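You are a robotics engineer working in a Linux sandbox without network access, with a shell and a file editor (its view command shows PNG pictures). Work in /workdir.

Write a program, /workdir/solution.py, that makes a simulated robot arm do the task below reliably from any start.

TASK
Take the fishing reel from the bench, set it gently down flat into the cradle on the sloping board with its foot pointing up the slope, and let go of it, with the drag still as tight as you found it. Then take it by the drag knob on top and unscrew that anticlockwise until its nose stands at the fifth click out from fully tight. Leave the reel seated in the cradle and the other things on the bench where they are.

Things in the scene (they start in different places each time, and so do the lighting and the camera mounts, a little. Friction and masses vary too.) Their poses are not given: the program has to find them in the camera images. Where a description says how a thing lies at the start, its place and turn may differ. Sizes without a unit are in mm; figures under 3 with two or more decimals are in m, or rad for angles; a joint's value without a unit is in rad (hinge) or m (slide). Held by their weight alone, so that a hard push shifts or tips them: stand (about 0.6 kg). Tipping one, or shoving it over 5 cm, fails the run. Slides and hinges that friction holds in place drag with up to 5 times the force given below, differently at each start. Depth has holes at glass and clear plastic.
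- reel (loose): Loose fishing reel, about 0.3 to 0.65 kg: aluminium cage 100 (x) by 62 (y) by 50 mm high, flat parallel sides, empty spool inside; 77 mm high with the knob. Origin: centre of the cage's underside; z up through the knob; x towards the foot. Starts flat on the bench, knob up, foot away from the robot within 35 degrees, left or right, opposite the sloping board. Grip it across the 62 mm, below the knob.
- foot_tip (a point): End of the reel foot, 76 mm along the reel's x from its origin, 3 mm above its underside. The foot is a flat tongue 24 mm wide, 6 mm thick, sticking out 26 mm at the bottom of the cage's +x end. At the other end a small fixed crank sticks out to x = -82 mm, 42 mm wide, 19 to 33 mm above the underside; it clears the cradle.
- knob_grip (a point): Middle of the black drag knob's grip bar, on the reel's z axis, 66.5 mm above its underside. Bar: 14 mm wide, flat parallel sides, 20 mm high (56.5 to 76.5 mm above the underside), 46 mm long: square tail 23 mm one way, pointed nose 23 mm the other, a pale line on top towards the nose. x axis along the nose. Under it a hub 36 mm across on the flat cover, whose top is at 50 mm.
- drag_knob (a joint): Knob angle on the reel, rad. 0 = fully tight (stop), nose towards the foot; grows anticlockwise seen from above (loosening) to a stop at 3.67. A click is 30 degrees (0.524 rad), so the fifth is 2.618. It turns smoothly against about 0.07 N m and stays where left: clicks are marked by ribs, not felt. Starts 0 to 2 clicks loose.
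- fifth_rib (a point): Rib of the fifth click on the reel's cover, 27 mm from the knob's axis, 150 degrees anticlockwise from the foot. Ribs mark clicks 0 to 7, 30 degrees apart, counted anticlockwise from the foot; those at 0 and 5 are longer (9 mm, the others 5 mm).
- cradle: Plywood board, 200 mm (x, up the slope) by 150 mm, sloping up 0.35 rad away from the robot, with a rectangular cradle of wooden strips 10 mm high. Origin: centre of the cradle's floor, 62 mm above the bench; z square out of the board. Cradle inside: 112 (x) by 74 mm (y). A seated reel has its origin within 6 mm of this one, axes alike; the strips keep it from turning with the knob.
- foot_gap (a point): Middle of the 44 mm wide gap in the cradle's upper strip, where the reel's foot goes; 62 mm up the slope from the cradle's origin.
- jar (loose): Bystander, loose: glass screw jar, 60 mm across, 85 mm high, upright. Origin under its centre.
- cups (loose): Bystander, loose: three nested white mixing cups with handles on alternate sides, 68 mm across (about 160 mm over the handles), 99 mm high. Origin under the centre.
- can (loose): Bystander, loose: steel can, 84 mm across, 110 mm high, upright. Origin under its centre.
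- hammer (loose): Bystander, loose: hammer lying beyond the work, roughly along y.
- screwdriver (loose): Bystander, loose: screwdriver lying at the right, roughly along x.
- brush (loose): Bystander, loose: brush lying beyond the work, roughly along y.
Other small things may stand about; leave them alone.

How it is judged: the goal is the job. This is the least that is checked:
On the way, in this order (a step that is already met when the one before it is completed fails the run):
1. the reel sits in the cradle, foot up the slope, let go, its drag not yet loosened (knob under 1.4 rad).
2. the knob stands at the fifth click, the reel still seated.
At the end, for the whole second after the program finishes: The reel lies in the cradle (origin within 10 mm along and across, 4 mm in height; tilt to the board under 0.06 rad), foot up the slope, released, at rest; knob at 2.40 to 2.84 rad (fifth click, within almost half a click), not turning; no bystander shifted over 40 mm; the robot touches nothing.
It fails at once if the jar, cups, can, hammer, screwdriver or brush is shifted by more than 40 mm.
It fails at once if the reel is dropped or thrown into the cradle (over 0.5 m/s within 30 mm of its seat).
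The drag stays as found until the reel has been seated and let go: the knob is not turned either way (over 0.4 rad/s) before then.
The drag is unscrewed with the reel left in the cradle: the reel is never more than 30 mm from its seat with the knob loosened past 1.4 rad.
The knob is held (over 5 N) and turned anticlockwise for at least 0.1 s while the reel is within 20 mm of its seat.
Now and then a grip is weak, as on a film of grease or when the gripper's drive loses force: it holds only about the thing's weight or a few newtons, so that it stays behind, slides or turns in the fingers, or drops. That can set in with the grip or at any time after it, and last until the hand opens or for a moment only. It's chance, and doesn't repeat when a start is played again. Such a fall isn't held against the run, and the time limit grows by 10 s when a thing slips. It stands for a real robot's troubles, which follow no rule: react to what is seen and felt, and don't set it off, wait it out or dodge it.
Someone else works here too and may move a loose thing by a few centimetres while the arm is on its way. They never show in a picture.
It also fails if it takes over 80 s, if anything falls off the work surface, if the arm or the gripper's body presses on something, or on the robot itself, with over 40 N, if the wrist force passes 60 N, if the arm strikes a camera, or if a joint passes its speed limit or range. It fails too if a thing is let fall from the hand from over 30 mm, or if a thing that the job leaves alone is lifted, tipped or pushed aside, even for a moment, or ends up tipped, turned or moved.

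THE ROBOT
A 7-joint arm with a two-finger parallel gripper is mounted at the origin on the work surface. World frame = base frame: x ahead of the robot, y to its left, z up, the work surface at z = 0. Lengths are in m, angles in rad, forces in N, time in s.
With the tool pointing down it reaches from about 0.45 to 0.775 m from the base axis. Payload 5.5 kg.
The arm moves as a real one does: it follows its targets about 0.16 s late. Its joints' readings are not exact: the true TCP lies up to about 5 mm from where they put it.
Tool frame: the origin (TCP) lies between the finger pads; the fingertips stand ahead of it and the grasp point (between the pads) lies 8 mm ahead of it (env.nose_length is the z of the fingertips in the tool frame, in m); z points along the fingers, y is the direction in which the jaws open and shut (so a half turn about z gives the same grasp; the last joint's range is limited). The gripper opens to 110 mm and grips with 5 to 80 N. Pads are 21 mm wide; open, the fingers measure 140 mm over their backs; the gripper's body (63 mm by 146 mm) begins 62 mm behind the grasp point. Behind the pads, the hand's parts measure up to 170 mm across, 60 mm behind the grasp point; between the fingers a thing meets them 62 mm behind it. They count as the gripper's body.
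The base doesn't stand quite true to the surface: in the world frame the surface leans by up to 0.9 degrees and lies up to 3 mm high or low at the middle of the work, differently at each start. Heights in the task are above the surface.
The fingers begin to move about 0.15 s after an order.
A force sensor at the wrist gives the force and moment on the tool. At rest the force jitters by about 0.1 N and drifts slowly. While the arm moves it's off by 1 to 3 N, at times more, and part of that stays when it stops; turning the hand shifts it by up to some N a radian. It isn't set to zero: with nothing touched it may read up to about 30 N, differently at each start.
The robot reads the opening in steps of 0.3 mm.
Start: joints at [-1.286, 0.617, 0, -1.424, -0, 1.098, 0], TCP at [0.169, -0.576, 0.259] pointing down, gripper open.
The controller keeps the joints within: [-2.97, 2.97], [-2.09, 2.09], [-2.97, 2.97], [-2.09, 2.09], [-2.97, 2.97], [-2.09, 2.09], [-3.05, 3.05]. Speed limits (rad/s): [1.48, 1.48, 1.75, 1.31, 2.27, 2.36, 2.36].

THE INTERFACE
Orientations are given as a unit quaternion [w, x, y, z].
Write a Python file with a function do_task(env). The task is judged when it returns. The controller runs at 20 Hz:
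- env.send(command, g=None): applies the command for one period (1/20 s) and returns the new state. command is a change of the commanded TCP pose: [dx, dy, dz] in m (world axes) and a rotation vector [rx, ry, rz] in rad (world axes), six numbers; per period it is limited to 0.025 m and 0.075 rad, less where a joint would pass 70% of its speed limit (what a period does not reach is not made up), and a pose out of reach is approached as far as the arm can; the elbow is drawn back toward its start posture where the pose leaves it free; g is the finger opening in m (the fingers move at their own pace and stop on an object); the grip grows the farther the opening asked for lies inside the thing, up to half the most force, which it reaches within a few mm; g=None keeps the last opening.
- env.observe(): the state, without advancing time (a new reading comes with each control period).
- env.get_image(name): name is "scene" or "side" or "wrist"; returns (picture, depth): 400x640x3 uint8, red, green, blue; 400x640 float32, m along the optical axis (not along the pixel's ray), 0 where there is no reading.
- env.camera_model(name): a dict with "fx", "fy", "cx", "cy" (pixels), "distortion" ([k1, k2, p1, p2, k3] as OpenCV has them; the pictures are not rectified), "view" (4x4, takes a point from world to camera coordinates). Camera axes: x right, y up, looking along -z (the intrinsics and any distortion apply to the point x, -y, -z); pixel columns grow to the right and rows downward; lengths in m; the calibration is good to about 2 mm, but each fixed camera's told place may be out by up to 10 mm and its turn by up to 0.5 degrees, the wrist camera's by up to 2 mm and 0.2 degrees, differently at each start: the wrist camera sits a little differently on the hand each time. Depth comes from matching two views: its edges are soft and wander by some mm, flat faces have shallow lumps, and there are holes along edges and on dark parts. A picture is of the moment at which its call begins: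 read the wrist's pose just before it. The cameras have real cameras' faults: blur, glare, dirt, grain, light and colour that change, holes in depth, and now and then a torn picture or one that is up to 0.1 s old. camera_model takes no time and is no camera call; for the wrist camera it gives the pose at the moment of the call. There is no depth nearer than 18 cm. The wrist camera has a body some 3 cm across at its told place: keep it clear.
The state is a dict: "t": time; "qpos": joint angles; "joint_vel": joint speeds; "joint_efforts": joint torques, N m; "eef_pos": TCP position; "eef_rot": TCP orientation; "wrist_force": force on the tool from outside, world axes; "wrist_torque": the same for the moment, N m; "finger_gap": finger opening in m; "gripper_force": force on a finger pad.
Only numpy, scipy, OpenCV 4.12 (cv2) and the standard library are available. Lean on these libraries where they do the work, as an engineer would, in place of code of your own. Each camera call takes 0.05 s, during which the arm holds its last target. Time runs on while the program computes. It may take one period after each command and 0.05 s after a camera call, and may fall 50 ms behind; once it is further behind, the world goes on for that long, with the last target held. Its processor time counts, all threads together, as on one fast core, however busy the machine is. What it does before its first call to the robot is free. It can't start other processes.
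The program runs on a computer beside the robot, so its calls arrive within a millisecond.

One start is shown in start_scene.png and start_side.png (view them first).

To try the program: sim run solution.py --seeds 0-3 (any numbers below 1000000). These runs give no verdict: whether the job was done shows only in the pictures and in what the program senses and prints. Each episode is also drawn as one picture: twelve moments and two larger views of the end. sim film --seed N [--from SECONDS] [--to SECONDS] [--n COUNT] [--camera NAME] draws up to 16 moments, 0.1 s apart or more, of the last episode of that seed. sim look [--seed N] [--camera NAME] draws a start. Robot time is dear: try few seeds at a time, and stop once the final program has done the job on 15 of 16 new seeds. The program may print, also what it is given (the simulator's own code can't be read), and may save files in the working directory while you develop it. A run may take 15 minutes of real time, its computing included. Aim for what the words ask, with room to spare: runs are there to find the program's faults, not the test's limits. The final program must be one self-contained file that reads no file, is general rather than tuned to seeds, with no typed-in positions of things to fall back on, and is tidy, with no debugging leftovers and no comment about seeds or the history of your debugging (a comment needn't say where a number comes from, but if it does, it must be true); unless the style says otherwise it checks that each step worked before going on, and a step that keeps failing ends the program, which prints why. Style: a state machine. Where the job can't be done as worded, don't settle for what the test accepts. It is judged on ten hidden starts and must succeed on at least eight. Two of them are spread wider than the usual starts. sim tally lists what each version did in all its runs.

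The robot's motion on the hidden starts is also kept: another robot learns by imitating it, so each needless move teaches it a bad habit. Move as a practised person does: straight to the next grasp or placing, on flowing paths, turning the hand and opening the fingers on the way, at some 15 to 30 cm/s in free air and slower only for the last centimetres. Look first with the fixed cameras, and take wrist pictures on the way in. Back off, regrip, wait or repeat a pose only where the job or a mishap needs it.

View /workdir/start_scene.png

View /workdir/start_side.png

```bash
cd /workdir; ls -la; sim --help; sim run --help; sim look --help; sim film --help; nproc; python3 -c "import numpy,scipy,cv2;print(numpy.__version__,scipy.__version__)"; python3 -c "import matplotlib"
```

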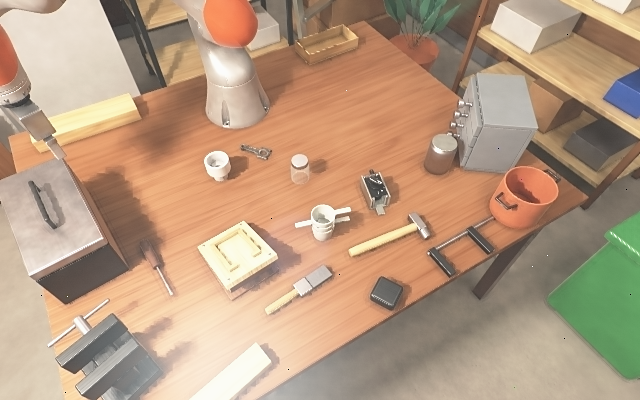

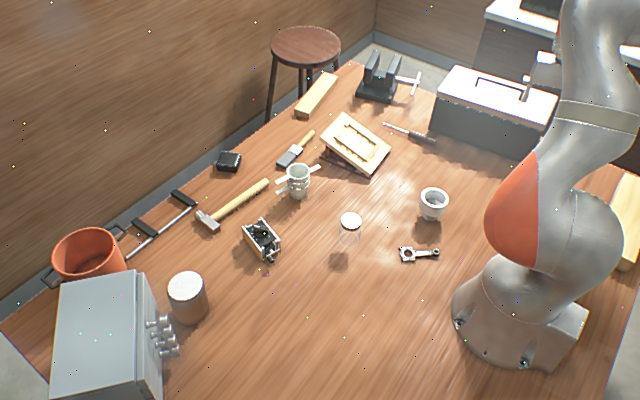

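```text
total 708
drwxr-xr-x  3 agent agent   4096 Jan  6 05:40 .
drwxr-xr-x 23 root  root    4096 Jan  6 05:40 ..
drwxr-xr-x  2 agent agent   4096 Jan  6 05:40 pics
-rw-r--r--  1 agent agent 357770 Jan  1  1970 start_scene.png
-rw-r--r--  1 agent agent 349329 Jan  1  1970 start_side.png
usage: sim [-h] {run,look,film,tally} ...

positional arguments:
  {run,look,film,tally}

options:
  -h, --help            show this help message and exit
usage: sim run [-h] [--seeds SEEDS] [--film] program

positional arguments:
  program

options:
  -h, --help     show this help message and exit
  --seeds SEEDS
  --film
usage: sim look [-h] [--seed SEED] [--camera CAMERA]

options:
  -h, --help       show this help message and exit
  --seed SEED
  --camera CAMERA
usage: sim film [-h] [--seed SEED] [--from START] [--to STOP] [--n N]
                [--camera CAMERA]

options:
  -h, --help       show this help message and exit
  --seed SEED
  --from START
  --to STOP
  --n N
  --camera CAMERA
4
2.3.5 1.16.1
Traceback (most recent call last):
  File "<string>", line 1, in <module>
    import matplotlib
ModuleNotFoundError: No module named 'matplotlib'
```

```bash
cd /workdir; mkdir -p data; cat > cap.py <<'E'
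import numpy as np, pickle, time, os
def do_task(env):
    s=env.observe(); print(s, env.nose_length, [a for a in dir(env) if not a.startswith('_')])
    d={'s':s}
    for n in ('scene','side','wrist'):
        m=env.camera_model(n); d[n]=(m,[env.get_image(n) for _ in range(2)])
        print(n,m)
    k=len(os.listdir('/workdir/data'))
    pickle.dump(d,open('/workdir/data/cap_%d.pkl'%int(abs(d['scene'][0]['view'][0][3])*1e7),'wb'))
E
time sim run cap.py --seeds 0-1; ls data pics
```

```text
seed 0: ran (1.6 s)
  peaks (forces smoothed over 0.04 s; joint_speed as a share of its limit): {'wrist_N': 0.03, 'joint_speed': 0.0}
  printed:
    {'t': 0.0, 'qpos': array([-1.28601039e+00,  6.17294335e-01,  2.00324362e-05, -1.42439562e+00,
            4.04930836e-08,  1.09827372e+00,  1.96251367e-05]), 'joint_vel': array([-1.70420508e-03, -7.40395101e-04, -1.30241444e-03,  4.91845914e-06,
            7.09108676e-04,  2.13226514e-03,  3.46589519e-04]), 'joint_efforts': array([-1.47018711e-01, -6.01565120e+01, -6.22069329e-01,  2.47810549e+01,
           -6.58269445e-01, -8.95120357e-03,  3.77747213e-02]), 'eef_pos': array([ 0.16858229, -0.57583182,  0.25851519]), 'eef_rot': array([ 6.55326888e-04,  5.99604323e-01,  8.00296190e-01, -4.83702304e-04]), 'wrist_force': array([ 3.1562338 ,  5.89265596, -9.8591227 ]), 'wrist_torque': array([ 0.19598919, -0.20706111, -0.06437235]), 'gripper_force': 0.0, 'finger_gap': 0.110526} 0.021 ['MotionError', 'camera_model', 'get_image', 'nose_length', 'observe', 'send']
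    scene {'fx': 404.4, 'fy': 404.4, 'cx': 310.3, 'cy': 203.7, 'distortion': array([0.0579, 0.    , 0.    , 0.    , 0.    ]), 'view': array([[ 0.50446384,  0.86333405,  0.01305959, -0.27182982],
           [-0.69858507,  0.39921515,  0.59380651,  0.3788967 ],
           [ 0.50743979, -0.30867715,  0.80450188, -1.53048768],
           [ 0.        ,  0.        ,  0.        ,  1.        ]])}
    side {'fx': 473.9, 'fy': 473.9, 'cx': 315.3, 'cy': 176.3, 'distortion': array([ 0.16, -0.22,  0.  ,  0.  ,  0.  ]), 'view': array([[-0.80849117, -0.58846501, -0.00713931,  0.46915703],
           [ 0.42153429, -0.58752543,  0.69074069, -0.3187318 ],
           [-0.41067125,  0.55544829,  0.7230673 , -1.19585653],
           [ 0.        ,  0.        ,  0.        ,  1.        ]])}
    wrist {'fx': 360.3333333333333, 'fy': 360.1666666666667, 'cx': 320.3333333333333, 'cy': 199.83333333333334, 'distortion': array([-0.028 ,  0.0185,  0.    ,  0.    ,  0.    ]), 'view': array([[-9.59611799e-01, -2.81327524e-01,  1.42284264e-04,
            -4.63546603e-03],
           [ 2.70167774e-01, -9.21686549e-01, -2.78394107e-01,
            -5.39957455e-01],
           [ 7.84510662e-02, -2.67111829e-01,  9.60466918e-01,
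            -5.45799850e-01],
           [ 0.00000000e+00,  0.00000000e+00,  0.00000000e+00,
             1.00000000e+00]])}
seed 1: ran (1.6 s)
  peaks (forces smoothed over 0.04 s; joint_speed as a share of its limit): {'wrist_N': 0.03, 'joint_speed': 0.0}
  printed:
    {'t': 0.0, 'qpos': array([-1.28599775e+00,  6.17306044e-01,  2.31718449e-06, -1.42440821e+00,
            3.62992443e-06,  1.09830721e+00, -5.24118274e-06]), 'joint_vel': array([-0.00129472, -0.00026855,  0.00183474,  0.00126193,  0.00110293,
            0.0016638 ,  0.00073016]), 'joint_efforts': array([ 7.19229827e-01, -6.02932642e+01, -1.87434339e-01,  2.47438438e+01,
           -5.76665989e-01,  2.54646470e-02,  3.68631977e-02]), 'eef_pos': array([ 0.16857668, -0.57581724,  0.25850366]), 'eef_rot': array([ 6.30080651e-04,  5.99595757e-01,  8.00302637e-01, -4.69209694e-04]), 'wrist_force': array([ 0.82954569, -5.74143342, -2.54564816]), 'wrist_torque': array([-0.06533129, -0.01829233, -0.01008946]), 'gripper_force': 0.0, 'finger_gap': 0.110526} 0.021 ['MotionError', 'camera_model', 'get_image', 'nose_length', 'observe', 'send']
    scene {'fx': 404.4, 'fy': 404.4, 'cx': 310.3, 'cy': 203.7, 'distortion': array([0.0579, 0.    , 0.    , 0.    , 0.    ]), 'view': array([[ 0.52142888,  0.85315131, -0.01564483, -0.29255637],
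           [-0.69957379,  0.43791966,  0.56464403,  0.41511378],
           [ 0.48857797, -0.28347699,  0.82518626, -1.50146382],
           [ 0.        ,  0.        ,  0.        ,  1.        ]])}
    side {'fx': 473.9, 'fy': 473.9, 'cx': 315.3, 'cy': 176.3, 'distortion': array([ 0.16, -0.22,  0.  ,  0.  ,  0.  ]), 'view': array([[-0.82156575, -0.570011  ,  0.010825  ,  0.46444866],
           [ 0.41821197, -0.58965376,  0.69094659, -0.3208141 ],
           [-0.38746415,  0.5721852 ,  0.72282476, -1.19619653],
           [ 0.        ,  0.        ,  0.        ,  1.        ]])}
    wrist {'fx': 360.3333333333333, 'fy': 360.1666666666667, 'cx': 320.3333333333333, 'cy': 199.83333333333334, 'distortion': array([-0.028 ,  0.0185,  0.    ,  0.    ,  0.    ]), 'view': array([[-9.59611787e-01, -2.81327565e-01,  1.42264896e-04,
            -4.63291431e-03],
           [ 2.70167810e-01, -9.21686506e-01, -2.78394214e-01,
            -5.39956850e-01],
           [ 7.84510899e-02, -2.67111934e-01,  9.60466887e-01,
            -5.45802853e-01],
           [ 0.00000000e+00,  0.00000000e+00,  0.00000000e+00,
             1.00000000e+00]])}
2 run
data:
cap_2718298.pkl
cap_2925563.pkl

pics:

real	0m9.043s
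user	0m0.048s
sys	0m0.017s
```

```bash
cd /workdir; mv data/cap_2718298.pkl data/s0.pkl; mv data/cap_2925563.pkl data/s1.pkl; sed -i 's/; print(s, env.*//; /print(n,m)/d' cap.py
for i in 2 3 4 5 6 7; do sim run cap.py --seeds $i >/dev/null; mv data/cap_*.pkl data/s$i.pkl; done
cat > dev.py <<'E'
import numpy as np, cv2, pickle
def cloud(m,depth):
    K=np.array([[m['fx'],0,m['cx']],[0,m['fy'],m['cy']],[0,0,1]])
    u,v=np.meshgrid(np.arange(640.),np.arange(400.))
    r=cv2.undistortPoints(np.stack([u,v],-1).reshape(-1,1,2),K,np.array(m['distortion'])).reshape(400,640,2)
    p=np.stack([r[...,0]*depth,-r[...,1]*depth,-depth],-1)
    T=np.linalg.inv(m['view']); return p@T[:3,:3].T+T[:3,3]
def top(m,img,dep,res=.003):
    P=cloud(m,dep)[dep>0]; C=img[dep>0]
    o=np.argsort(P[:,2]);P=P[o];C=C[o]
    i=((1.0-P[:,0])/res).astype(int); j=((0.75-P[:,1])/res).astype(int)
    H,W=int(1.0/res),int(1.5/res)
    k=(i>=0)&(i<H)&(j>=0)&(j<W)&(P[:,2]<.3)&(P[:,2]>-.05)
    a=np.zeros((H,W,3),np.uint8);b=a.copy()
    a[i[k],j[k]]=C[k][:,::-1]
    b[i[k],j[k]]=cv2.applyColorMap(np.clip((P[k,2]+.02)/.2*255,0,255).astype(np.uint8),cv2.COLORMAP_TURBO)[:,0]
    return a,b
E
python3 -c "
from dev import *
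ims=[]
for s in range(8):
    d=pickle.load(open(f'data/s{s}.pkl','rb'))
    ims.append(d['scene'][1][0][0][...,::-1])
    if s==0:
        cv2.imwrite('pics/top.png',cv2.resize(np.vstack([np.hstack(top(d[n][0],*d[n][1][0])) for n in ('scene','side')]),None,fx=1.7,fy=1.7,interpolation=0))
        w=d['wrist'][1][0][0][...,::-1]
        from scipy.spatial.transform import Rotation as R
        r=R.from_quat(d['s']['eef_rot'],scalar_first=True).as_matrix();T=np.linalg.inv(d['wrist'][0]['view'])
        print(r,r.T@(T[:3,3]-d['s']['eef_pos']),r.T@T[:3,:3])
        for n in ('scene','side'):print(np.linalg.inv(d[n][0]['view'])[:3,3])
ims.append(w)
cv2.imwrite('pics/all.png',np.vstack([np.hstack(ims[i:i+3]) for i in (0,3,6)]))
"
```

View /workdir/pics/all.png

View /workdir/pics/top.png

```text
[[-2.80948452e-01  9.59722745e-01  4.68851238e-04]
 [ 9.59721477e-01  2.80948843e-01 -1.56008389e-03]
 [-1.62897121e-03  1.16634489e-05 -9.99998673e-01]] [-0.07074647 -0.00432929 -0.11527216] [[-3.94849706e-04 -9.60012099e-01 -2.79958237e-01]
 [-9.99999910e-01  3.36141595e-04  2.57715841e-04]
 [-1.53304717e-04  2.79958314e-01 -9.60012145e-01]]
[ 1.17845024 -0.38900794  1.00983889]
[0.0225618  0.75305592 1.08819524]
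```

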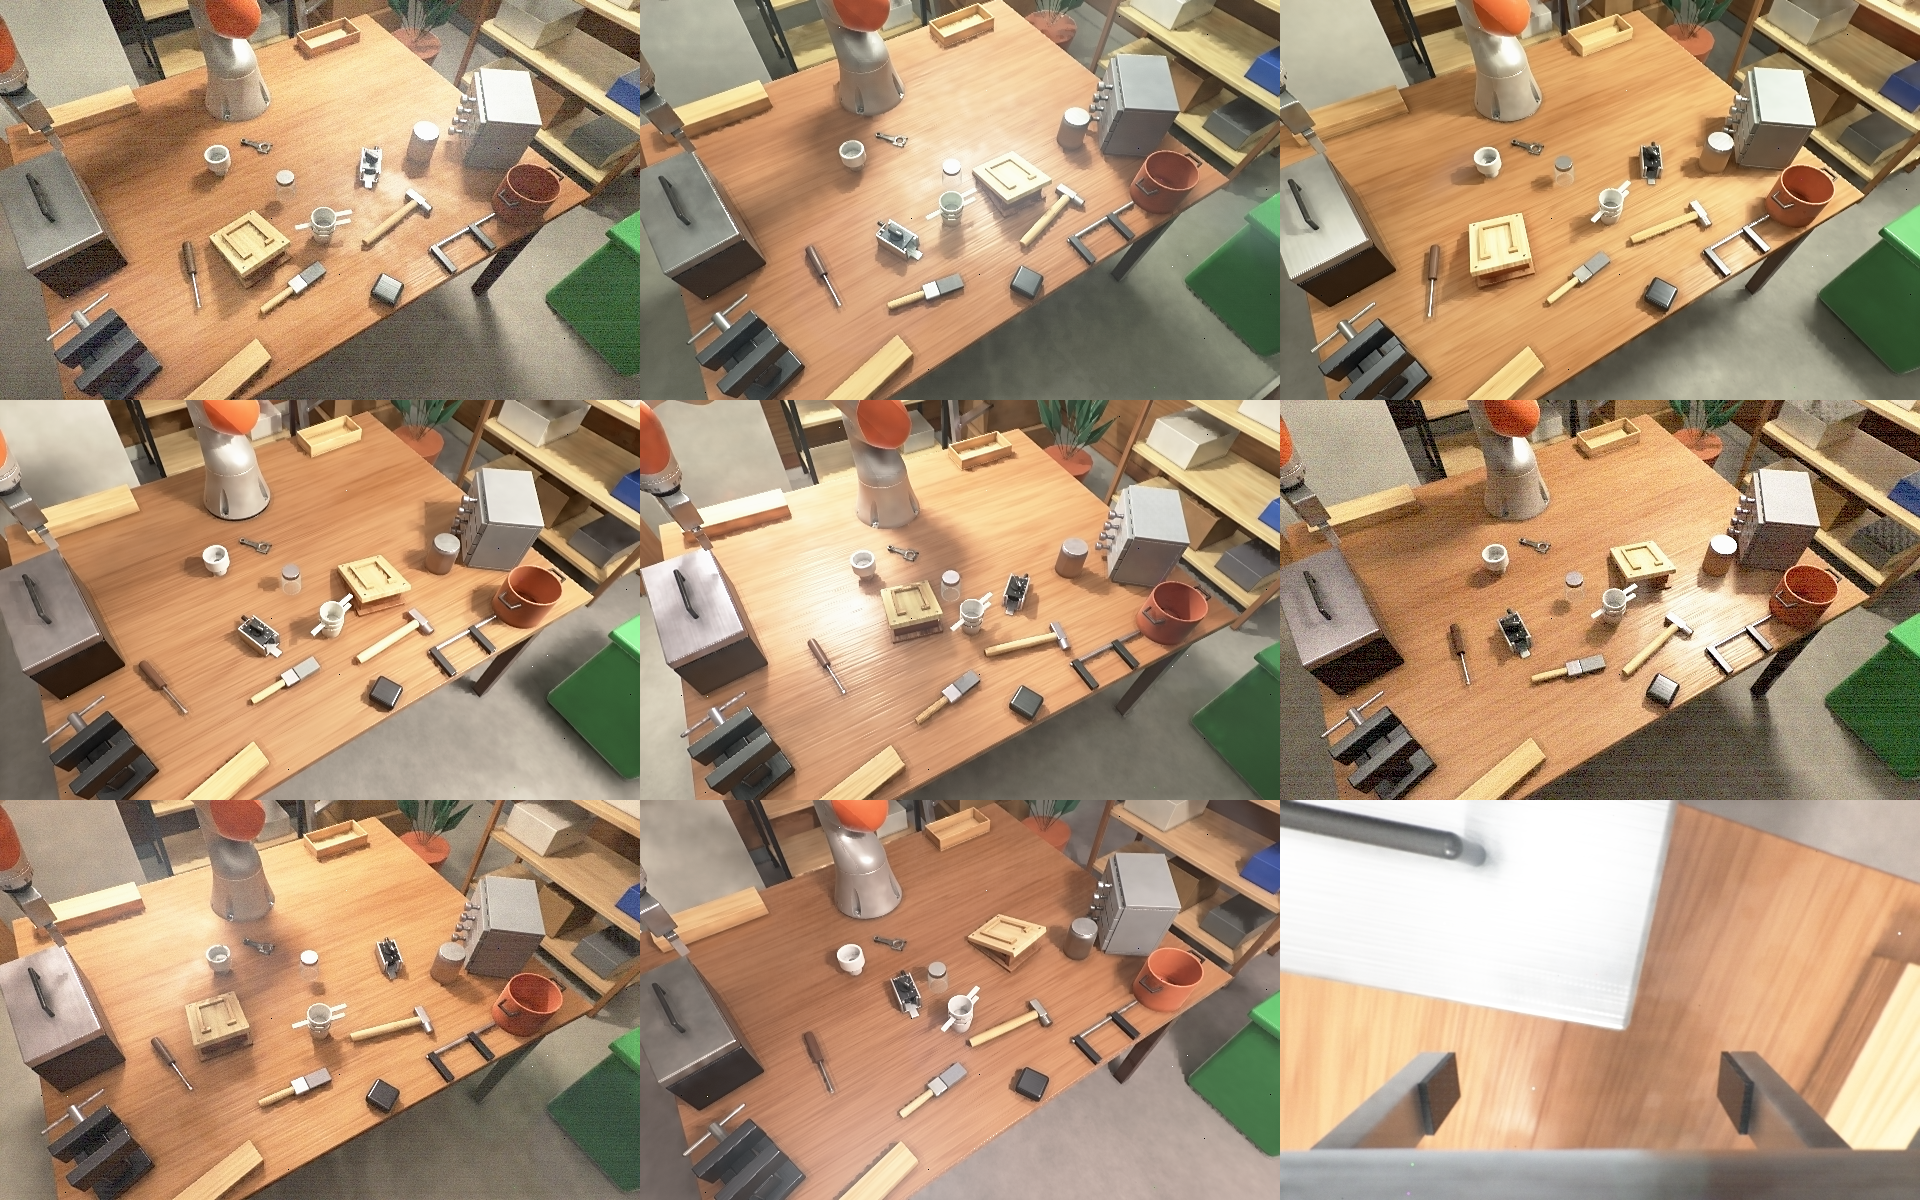

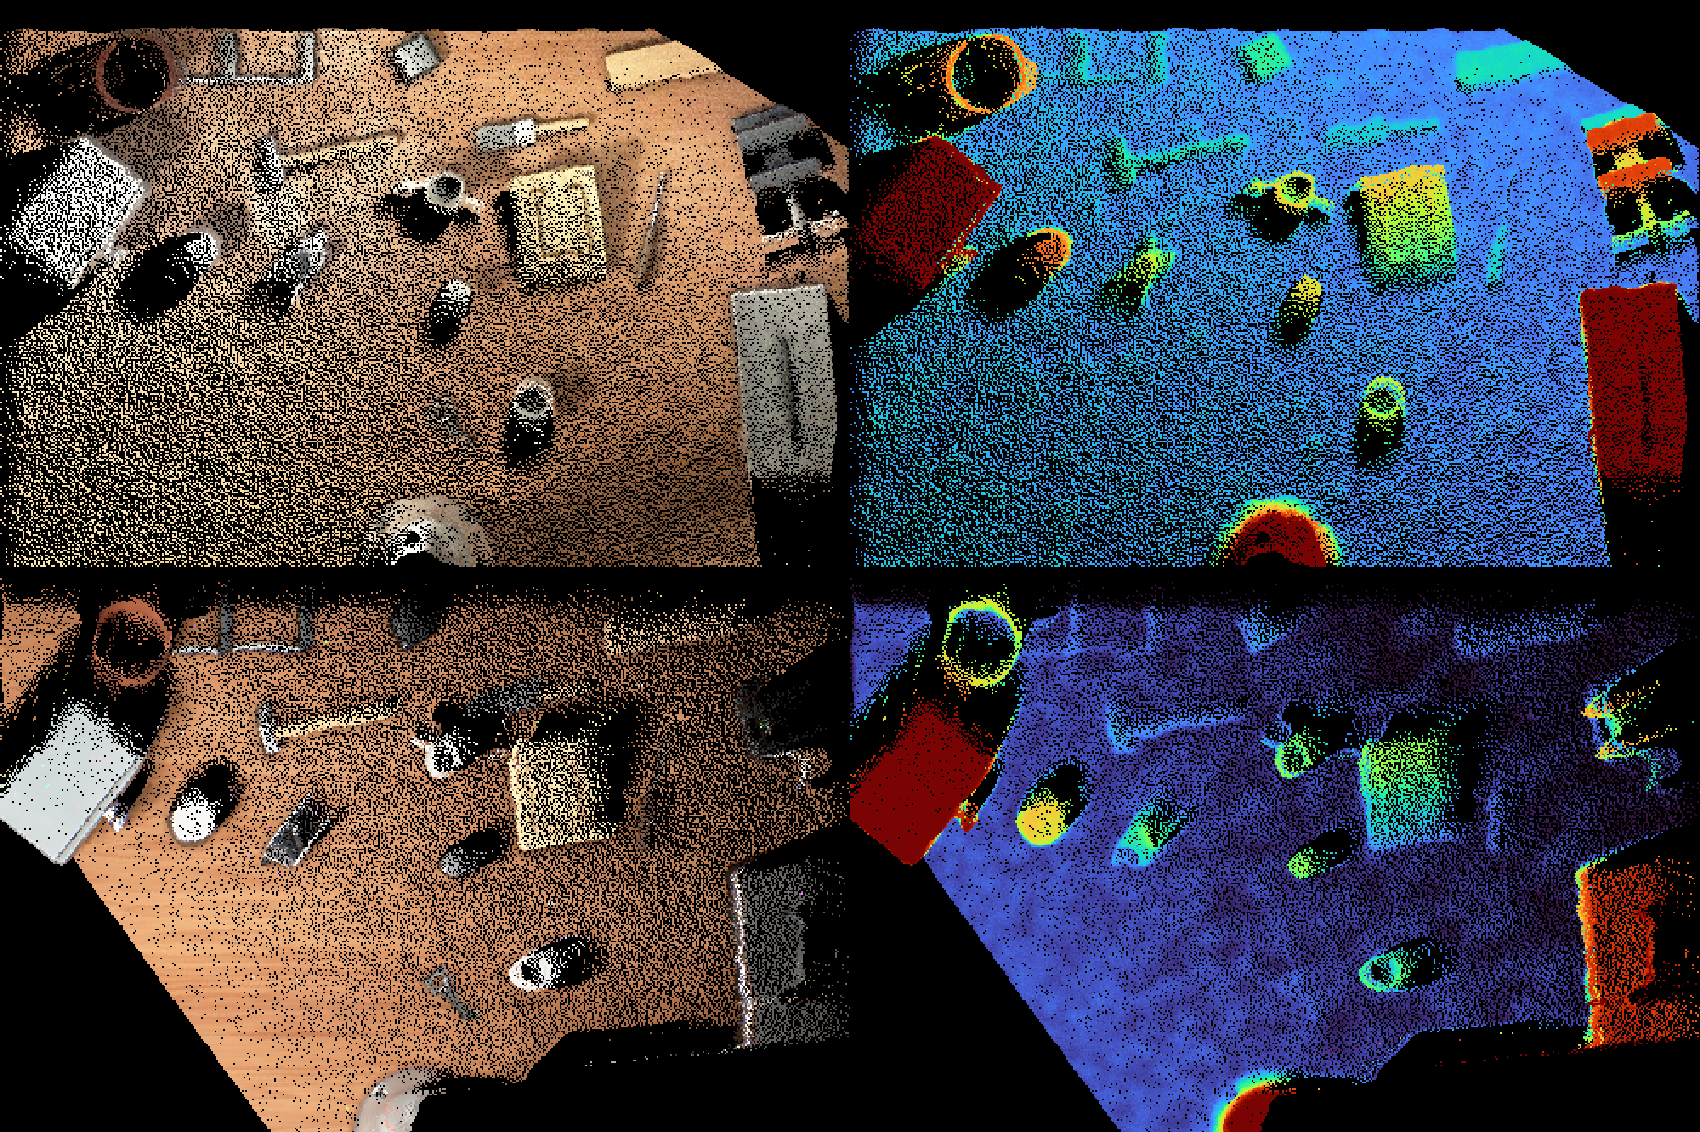

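```bash
cd /workdir; cat > t1.py <<'E'
from dev import *
rows=[]
for s in range(8):
    d=pickle.load(open(f'data/s{s}.pkl','rb'));ims=[]
    for n in ('scene','side'):
        m=d[n][0];img,dep=d[n][1][0]
        P=cloud(m,dep)[dep>0];c=np.linalg.inv(m['view'])[:3,3]
        P=P[(P[:,0]>.3)&(P[:,0]<.9)&(abs(P[:,1])<.5)&(P[:,2]>-.08)]
        A=np.c_[P[:,0]-.6,P[:,1],np.ones(len(P))];w=np.array([0,0,np.median(P[:,2])])
        for t in (.02,.01,.006,.005):
            k=abs(P[:,2]-A@w)<t;w=np.linalg.lstsq(A[k],P[k,2],rcond=None)[0]
        print(s,n,w.round(4),(P[k,2]-A[k]@w).std().round(4))
        P=c+(P-c)*(c[2]/(c[2]-A@w))[:,None]
        res=.004;H=np.full((150,250),-1.)
        i=((.9-P[:,0])/res).astype(int);j=((.5-P[:,1])/res).astype(int);k=(i>=0)&(i<150)&(j>=0)&(j<250)
        np.maximum.at(H,(i[k],j[k]),P[k,2]);ims.append(H)
    ims.append(np.maximum(*ims))
    H=np.hstack(ims);b=cv2.applyColorMap(np.clip((H+.01)/.14*255,0,255).astype(np.uint8),cv2.COLORMAP_TURBO);b[H<-.5]=0
    rows.append(b)
cv2.imwrite('pics/top.png',cv2.resize(np.vstack([rows[i] for i in (0,1,4,7)]),None,fx=2.4,fy=2.4,interpolation=0))
E
python3 t1.py
```

View /workdir/pics/top.png

```text
0 scene [-0.0052  0.0151  0.0201] 0.0025
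0 side [-0.0033  0.0096 -0.0088] 0.0025
1 scene [-0.0112  0.002  -0.0034] 0.0024
1 side [-0.0128 -0.0023  0.0018] 0.0025
2 scene [-0.0009  0.0172  0.0032] 0.0024
2 side [ 0.0104  0.0133 -0.0045] 0.0026
3 scene [ 0.0166  0.0016 -0.0081] 0.0024
3 side [ 0.02   -0.0043  0.0041] 0.0025
4 scene [-0.0143 -0.0041  0.0158] 0.0024
4 side [-0.0119 -0.0001 -0.0007] 0.0026
5 scene [-0.0028  0.0086 -0.0025] 0.0024
5 side [ 0.0043  0.0152 -0.0023] 0.0026
6 scene [-0.0088  0.0045  0.0043] 0.0024
6 side [-0.0028  0.0006  0.0077] 0.0025
7 scene [0.0015 0.0155 0.0065] 0.0024
7 side [0.0057 0.0127 0.0038] 0.0025
```

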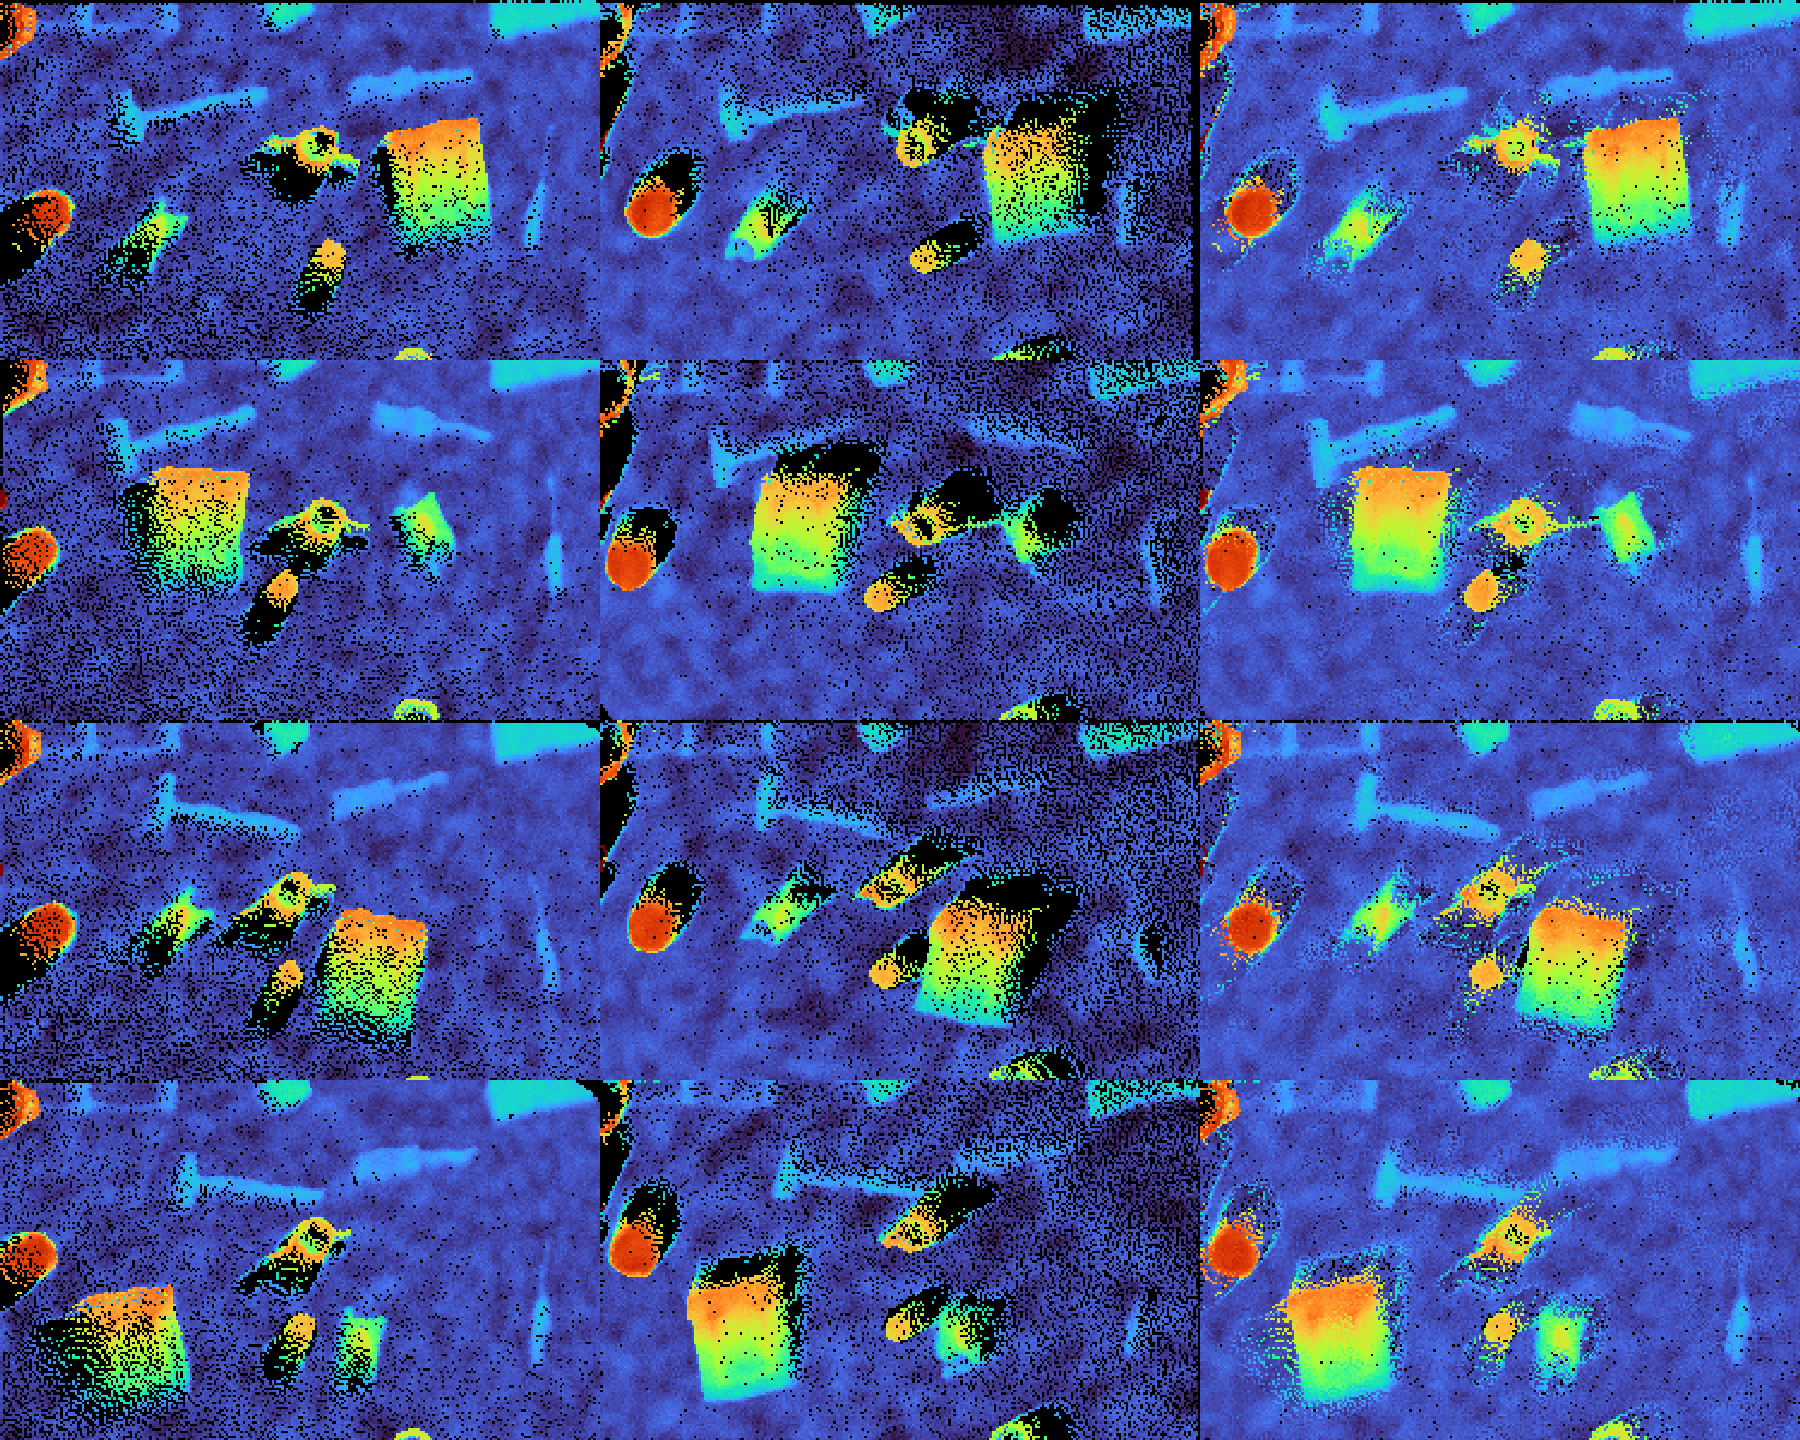

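```bash
cd /workdir; cat > coarse.py <<'E'
import numpy as np, cv2
from scipy.spatial.transform import Rotation as Rot
_R={}
def cloud(m,depth,step=1):
    key=m['fx']
    if key not in _R:
        K=np.array([[m['fx'],0,m['cx']],[0,m['fy'],m['cy']],[0,0,1]])
        u,v=np.meshgrid(np.arange(640.),np.arange(400.))
        r=cv2.undistortPoints(np.stack([u,v],-1).reshape(-1,1,2),K,np.array(m['distortion'])).reshape(400,640,2)
        _R[key]=np.dstack([r[...,0],-r[...,1],-np.ones((400,640))])
    T=np.linalg.inv(m['view']); k=depth>0
    return (_R[key][k]*depth[k][:,None])@T[:3,:3].T+T[:3,3]
RES=.005
def hmap(shots):
    H=np.full((130,220),-1.,np.float32)
    for m,dep in shots:
        P=cloud(m,dep);c=np.linalg.inv(m['view'])[:3,3]
        P=P[(P[:,0]>.22)&(P[:,0]<.93)&(abs(P[:,1])<.58)&(P[:,2]>-.08)]
        A=np.c_[P[:,:2],np.ones(len(P))];w=np.array([0,0,np.median(P[:,2])]);a=A[::10];z=P[::10,2]
        for t in (.02,.01,.006,.005):
            k=abs(z-a@w)<t;w=np.linalg.lstsq(a[k],z[k],rcond=None)[0]
        P=c+(P-c)*(c[2]/(c[2]-A@w))[:,None]
        i=np.rint((P[:,0]-.25)/RES).astype(int);j=np.rint((P[:,1]+.55)/RES).astype(int);k=(i>=0)&(i<130)&(j>=0)&(j<220)
        np.maximum.at(H,(i[k],j[k]),P[k,2].astype(np.float32))
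    H=np.where(H<-.5,cv2.medianBlur(H,3),H)
    return np.clip(cv2.medianBlur(H,3),0,.15)
def reel_t(x,y):
    h=np.zeros_like(x);w=((abs(x)<.085)&(abs(y)<.06)).astype(float)
    h[(x>-.082)&(x<0)&(abs(y)<.021)]=.025
    h[(abs(x)<.05)&(abs(y)<.033)]=.048
    h[np.hypot(x,y)<.017]=.066
    return h,w
def board_t(x,y):
    ins=(abs(x)<.094)&(abs(y)<.076)
    return np.where(ins,.064+x*np.tan(.35),0),((abs(x)<.11)&(abs(y)<.092)).astype(float)
def match(H,f,yaws):
    g=np.arange(-27,28)*RES;X,Y=np.meshgrid(g,g,indexing='ij');best=(9,)
    for a in yaws:
        h,w=f(np.cos(a)*X+np.sin(a)*Y,-np.sin(a)*X+np.cos(a)*Y)
        r=cv2.matchTemplate(H,h.astype(np.float32),cv2.TM_SQDIFF,mask=w.astype(np.float32))/w.sum()
        v,_,l,_=cv2.minMaxLoc(r)
        cv2.circle(r,l,12,1.,-1)
        if v**.5<best[0]:best=(v**.5,.25+(l[1]+27)*RES,-.55+(l[0]+27)*RES,a,r.min()**.5)
    return best
E
python3 -c "
from coarse import *
import pickle,time
for s in range(8):
    d=pickle.load(open(f'data/s{s}.pkl','rb'));t=time.process_time()
    H=hmap([(d[n][0],d[n][1][0][1]) for n in ('scene','side')])
    b=match(H,board_t,np.arange(-.7,.71,.05));n=.338*np.sin(.35)
    print(s,np.round(match(H,reel_t,np.arange(-.9,.91,.1)),3),np.round(b,3),np.hypot(b[1]-n*np.cos(b[3]),b[2]-n*np.sin(b[3])).round(3),time.process_time()-t)
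"
cat coarse.py > ex.py; cat >> ex.py <<'E'
import pickle
def do_task(env):
    H=hmap([(env.camera_model(n),env.get_image(n)[1]) for n in ('scene','side')])
    r=match(H,reel_t,np.arange(-.9,.91,.1));b=match(H,board_t,np.arange(-.7,.71,.05))
    s=env.observe();cur=[s['eef_pos'],Rot.from_quat(s['eef_rot'],scalar_first=True)];out=[];log=[]
    def go(p,R):
        d=p-cur[0];w=(R*cur[1].inv()).as_rotvec();n=int(max(np.linalg.norm(d)/.2,np.linalg.norm(w)/.6,.6)*20)
        u=np.linspace(0,1,n+1);u=np.diff(3*u*u-2*u**3)
        for k in list(u)+[0]*7:s=env.send(np.r_[d*k,w*k]);log.append((np.r_[d*k,w*k],s))
        cur[:]=p,R;print(np.round(s['eef_pos']-p,4),s['qpos'].round(2))
        out.append((s,env.camera_model('wrist'),env.get_image('wrist')))
    D=Rot.from_euler('y',np.pi)
    Rr=Rot.from_euler('z',r[3]);Rb=Rot.from_euler('ZY',[b[3],-.35])
    pr=np.array([r[1],r[2],0]);pb=np.array([b[1],b[2],.062])
    go(pr+[0,0,.25],Rr*D);go(pr+[0,0,.17],Rr*D);go(pr+[0,0,.12],Rr*D);go(pr+[0,0,.2],Rr*D)
    go(pb+Rb.apply([0,0,.18]),Rb*D);go(pb+Rb.apply([0,0,.10]),Rb*D)
    pickle.dump((r,b,out,log),open('/workdir/data/ex.pkl','wb'))
E
for i in 4 5; do sim run ex.py --seeds $i; mv data/ex.pkl data/ex$i.pkl; done
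python3 -c "
from dev import *
rows=[]
for s in (4,5):
    r,b,out,log=pickle.load(open(f'data/ex{s}.pkl','rb'))
    rows.append(np.hstack([out[i][2][0][...,::-1] for i in (1,2,4)]))
    l=[]
    for i in (1,2,4):
        dep=out[i][2][1];z=cloud(out[i][1],dep)[...,2];c=cv2.applyColorMap(np.clip((z+.01)/.13*255,0,255).astype(np.uint8),cv2.COLORMAP_TURBO);c[dep==0]=0;l.append(c)
    rows.append(np.hstack(l))
cv2.imwrite('pics/all.png',np.vstack(rows))"
```

View /workdir/pics/all.png

```text
0 [ 0.014  0.525  0.23  -0.6    0.021] [ 0.019  0.605 -0.23   0.15   0.031] 0.549 0.798780569
1 [ 0.012  0.62  -0.21   0.4    0.023] [ 0.018  0.625  0.17  -0.05   0.029] 0.539 0.689213633
2 [ 0.015  0.535  0.26  -0.4    0.021] [ 0.016  0.575 -0.27  -0.35   0.03 ] 0.52 0.662313181
3 [ 0.011  0.59  -0.195  0.3    0.022] [ 0.017  0.595  0.185 -0.2    0.03 ] 0.524 0.650101592
4 [ 0.012  0.575  0.195 -0.8    0.022] [ 0.019  0.495 -0.125 -0.2    0.031] 0.395 0.5099228870000001
5 [ 0.015  0.55  -0.245  0.1    0.022] [ 0.018  0.525  0.2   -0.35   0.03 ] 0.48 0.7223958030000004
6 [ 0.013  0.52   0.305 -0.3    0.021] [ 0.017  0.5   -0.285 -0.05   0.03 ] 0.475 0.6630368229999997
7 [ 0.014  0.475 -0.1   -0.1    0.021] [0.021 0.47  0.27  0.15  0.031] 0.436 0.7298305249999997
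seed 4: ran (12.36 s, 0.16 s of it while the program computed)
  peaks (forces smoothed over 0.04 s; joint_speed as a share of its limit): {'wrist_N': 1.97, 'joint_speed': 0.56}
  printed:
    [-0. -0. -0.] [ 0.2   0.65  0.19 -1.41 -0.13  1.1   1.21]
    [-0.      0.      0.0002] [ 0.25  0.75  0.12 -1.46 -0.1   0.94  1.2 ]
    [-0.     -0.      0.0001] [ 0.27  0.82  0.08 -1.47 -0.08  0.85  1.18]
    [ 0.     -0.     -0.0002] [ 0.29  0.7   0.06 -1.44 -0.05  1.    1.16]
    [ 0.0308 -0.0042  0.0098] [-0.3   0.25  0.08 -2.09 -0.07  0.48  0.08]
    [ 0.0307 -0.0043  0.0101] [-0.26  0.45  0.04 -2.07 -0.09  0.3   0.11]
seed 4 drawn, picture: /workdir/pics/film_9_4.png
1 run
seed 5: ran (11.19 s, 0.14 s of it while the program computed)
  peaks (forces smoothed over 0.04 s; joint_speed as a share of its limit): {'wrist_N': 1.8, 'joint_speed': 0.59}
  printed:
    [-0.0001 -0.     -0.    ] [-0.58  0.64  0.24 -1.42 -0.16  1.09 -0.41]
    [-0.      0.      0.0002] [-0.52  0.74  0.15 -1.48 -0.13  0.93 -0.43]
    [-0.      0.      0.0001] [-0.49  0.81  0.1  -1.49 -0.1   0.84 -0.45]
    [ 0.     -0.     -0.0002] [-0.47  0.69  0.08 -1.46 -0.06  0.99 -0.48]
    [ 0.     -0.0001  0.    ] [ 0.69  0.39 -0.15 -1.93 -0.36  0.63  1.14]
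    [-0.0001  0.      0.0002] [ 0.67  0.56 -0.18 -1.92 -0.37  0.46  1.15]
seed 5 drawn, picture: /workdir/pics/film_10_5.png
1 run
```

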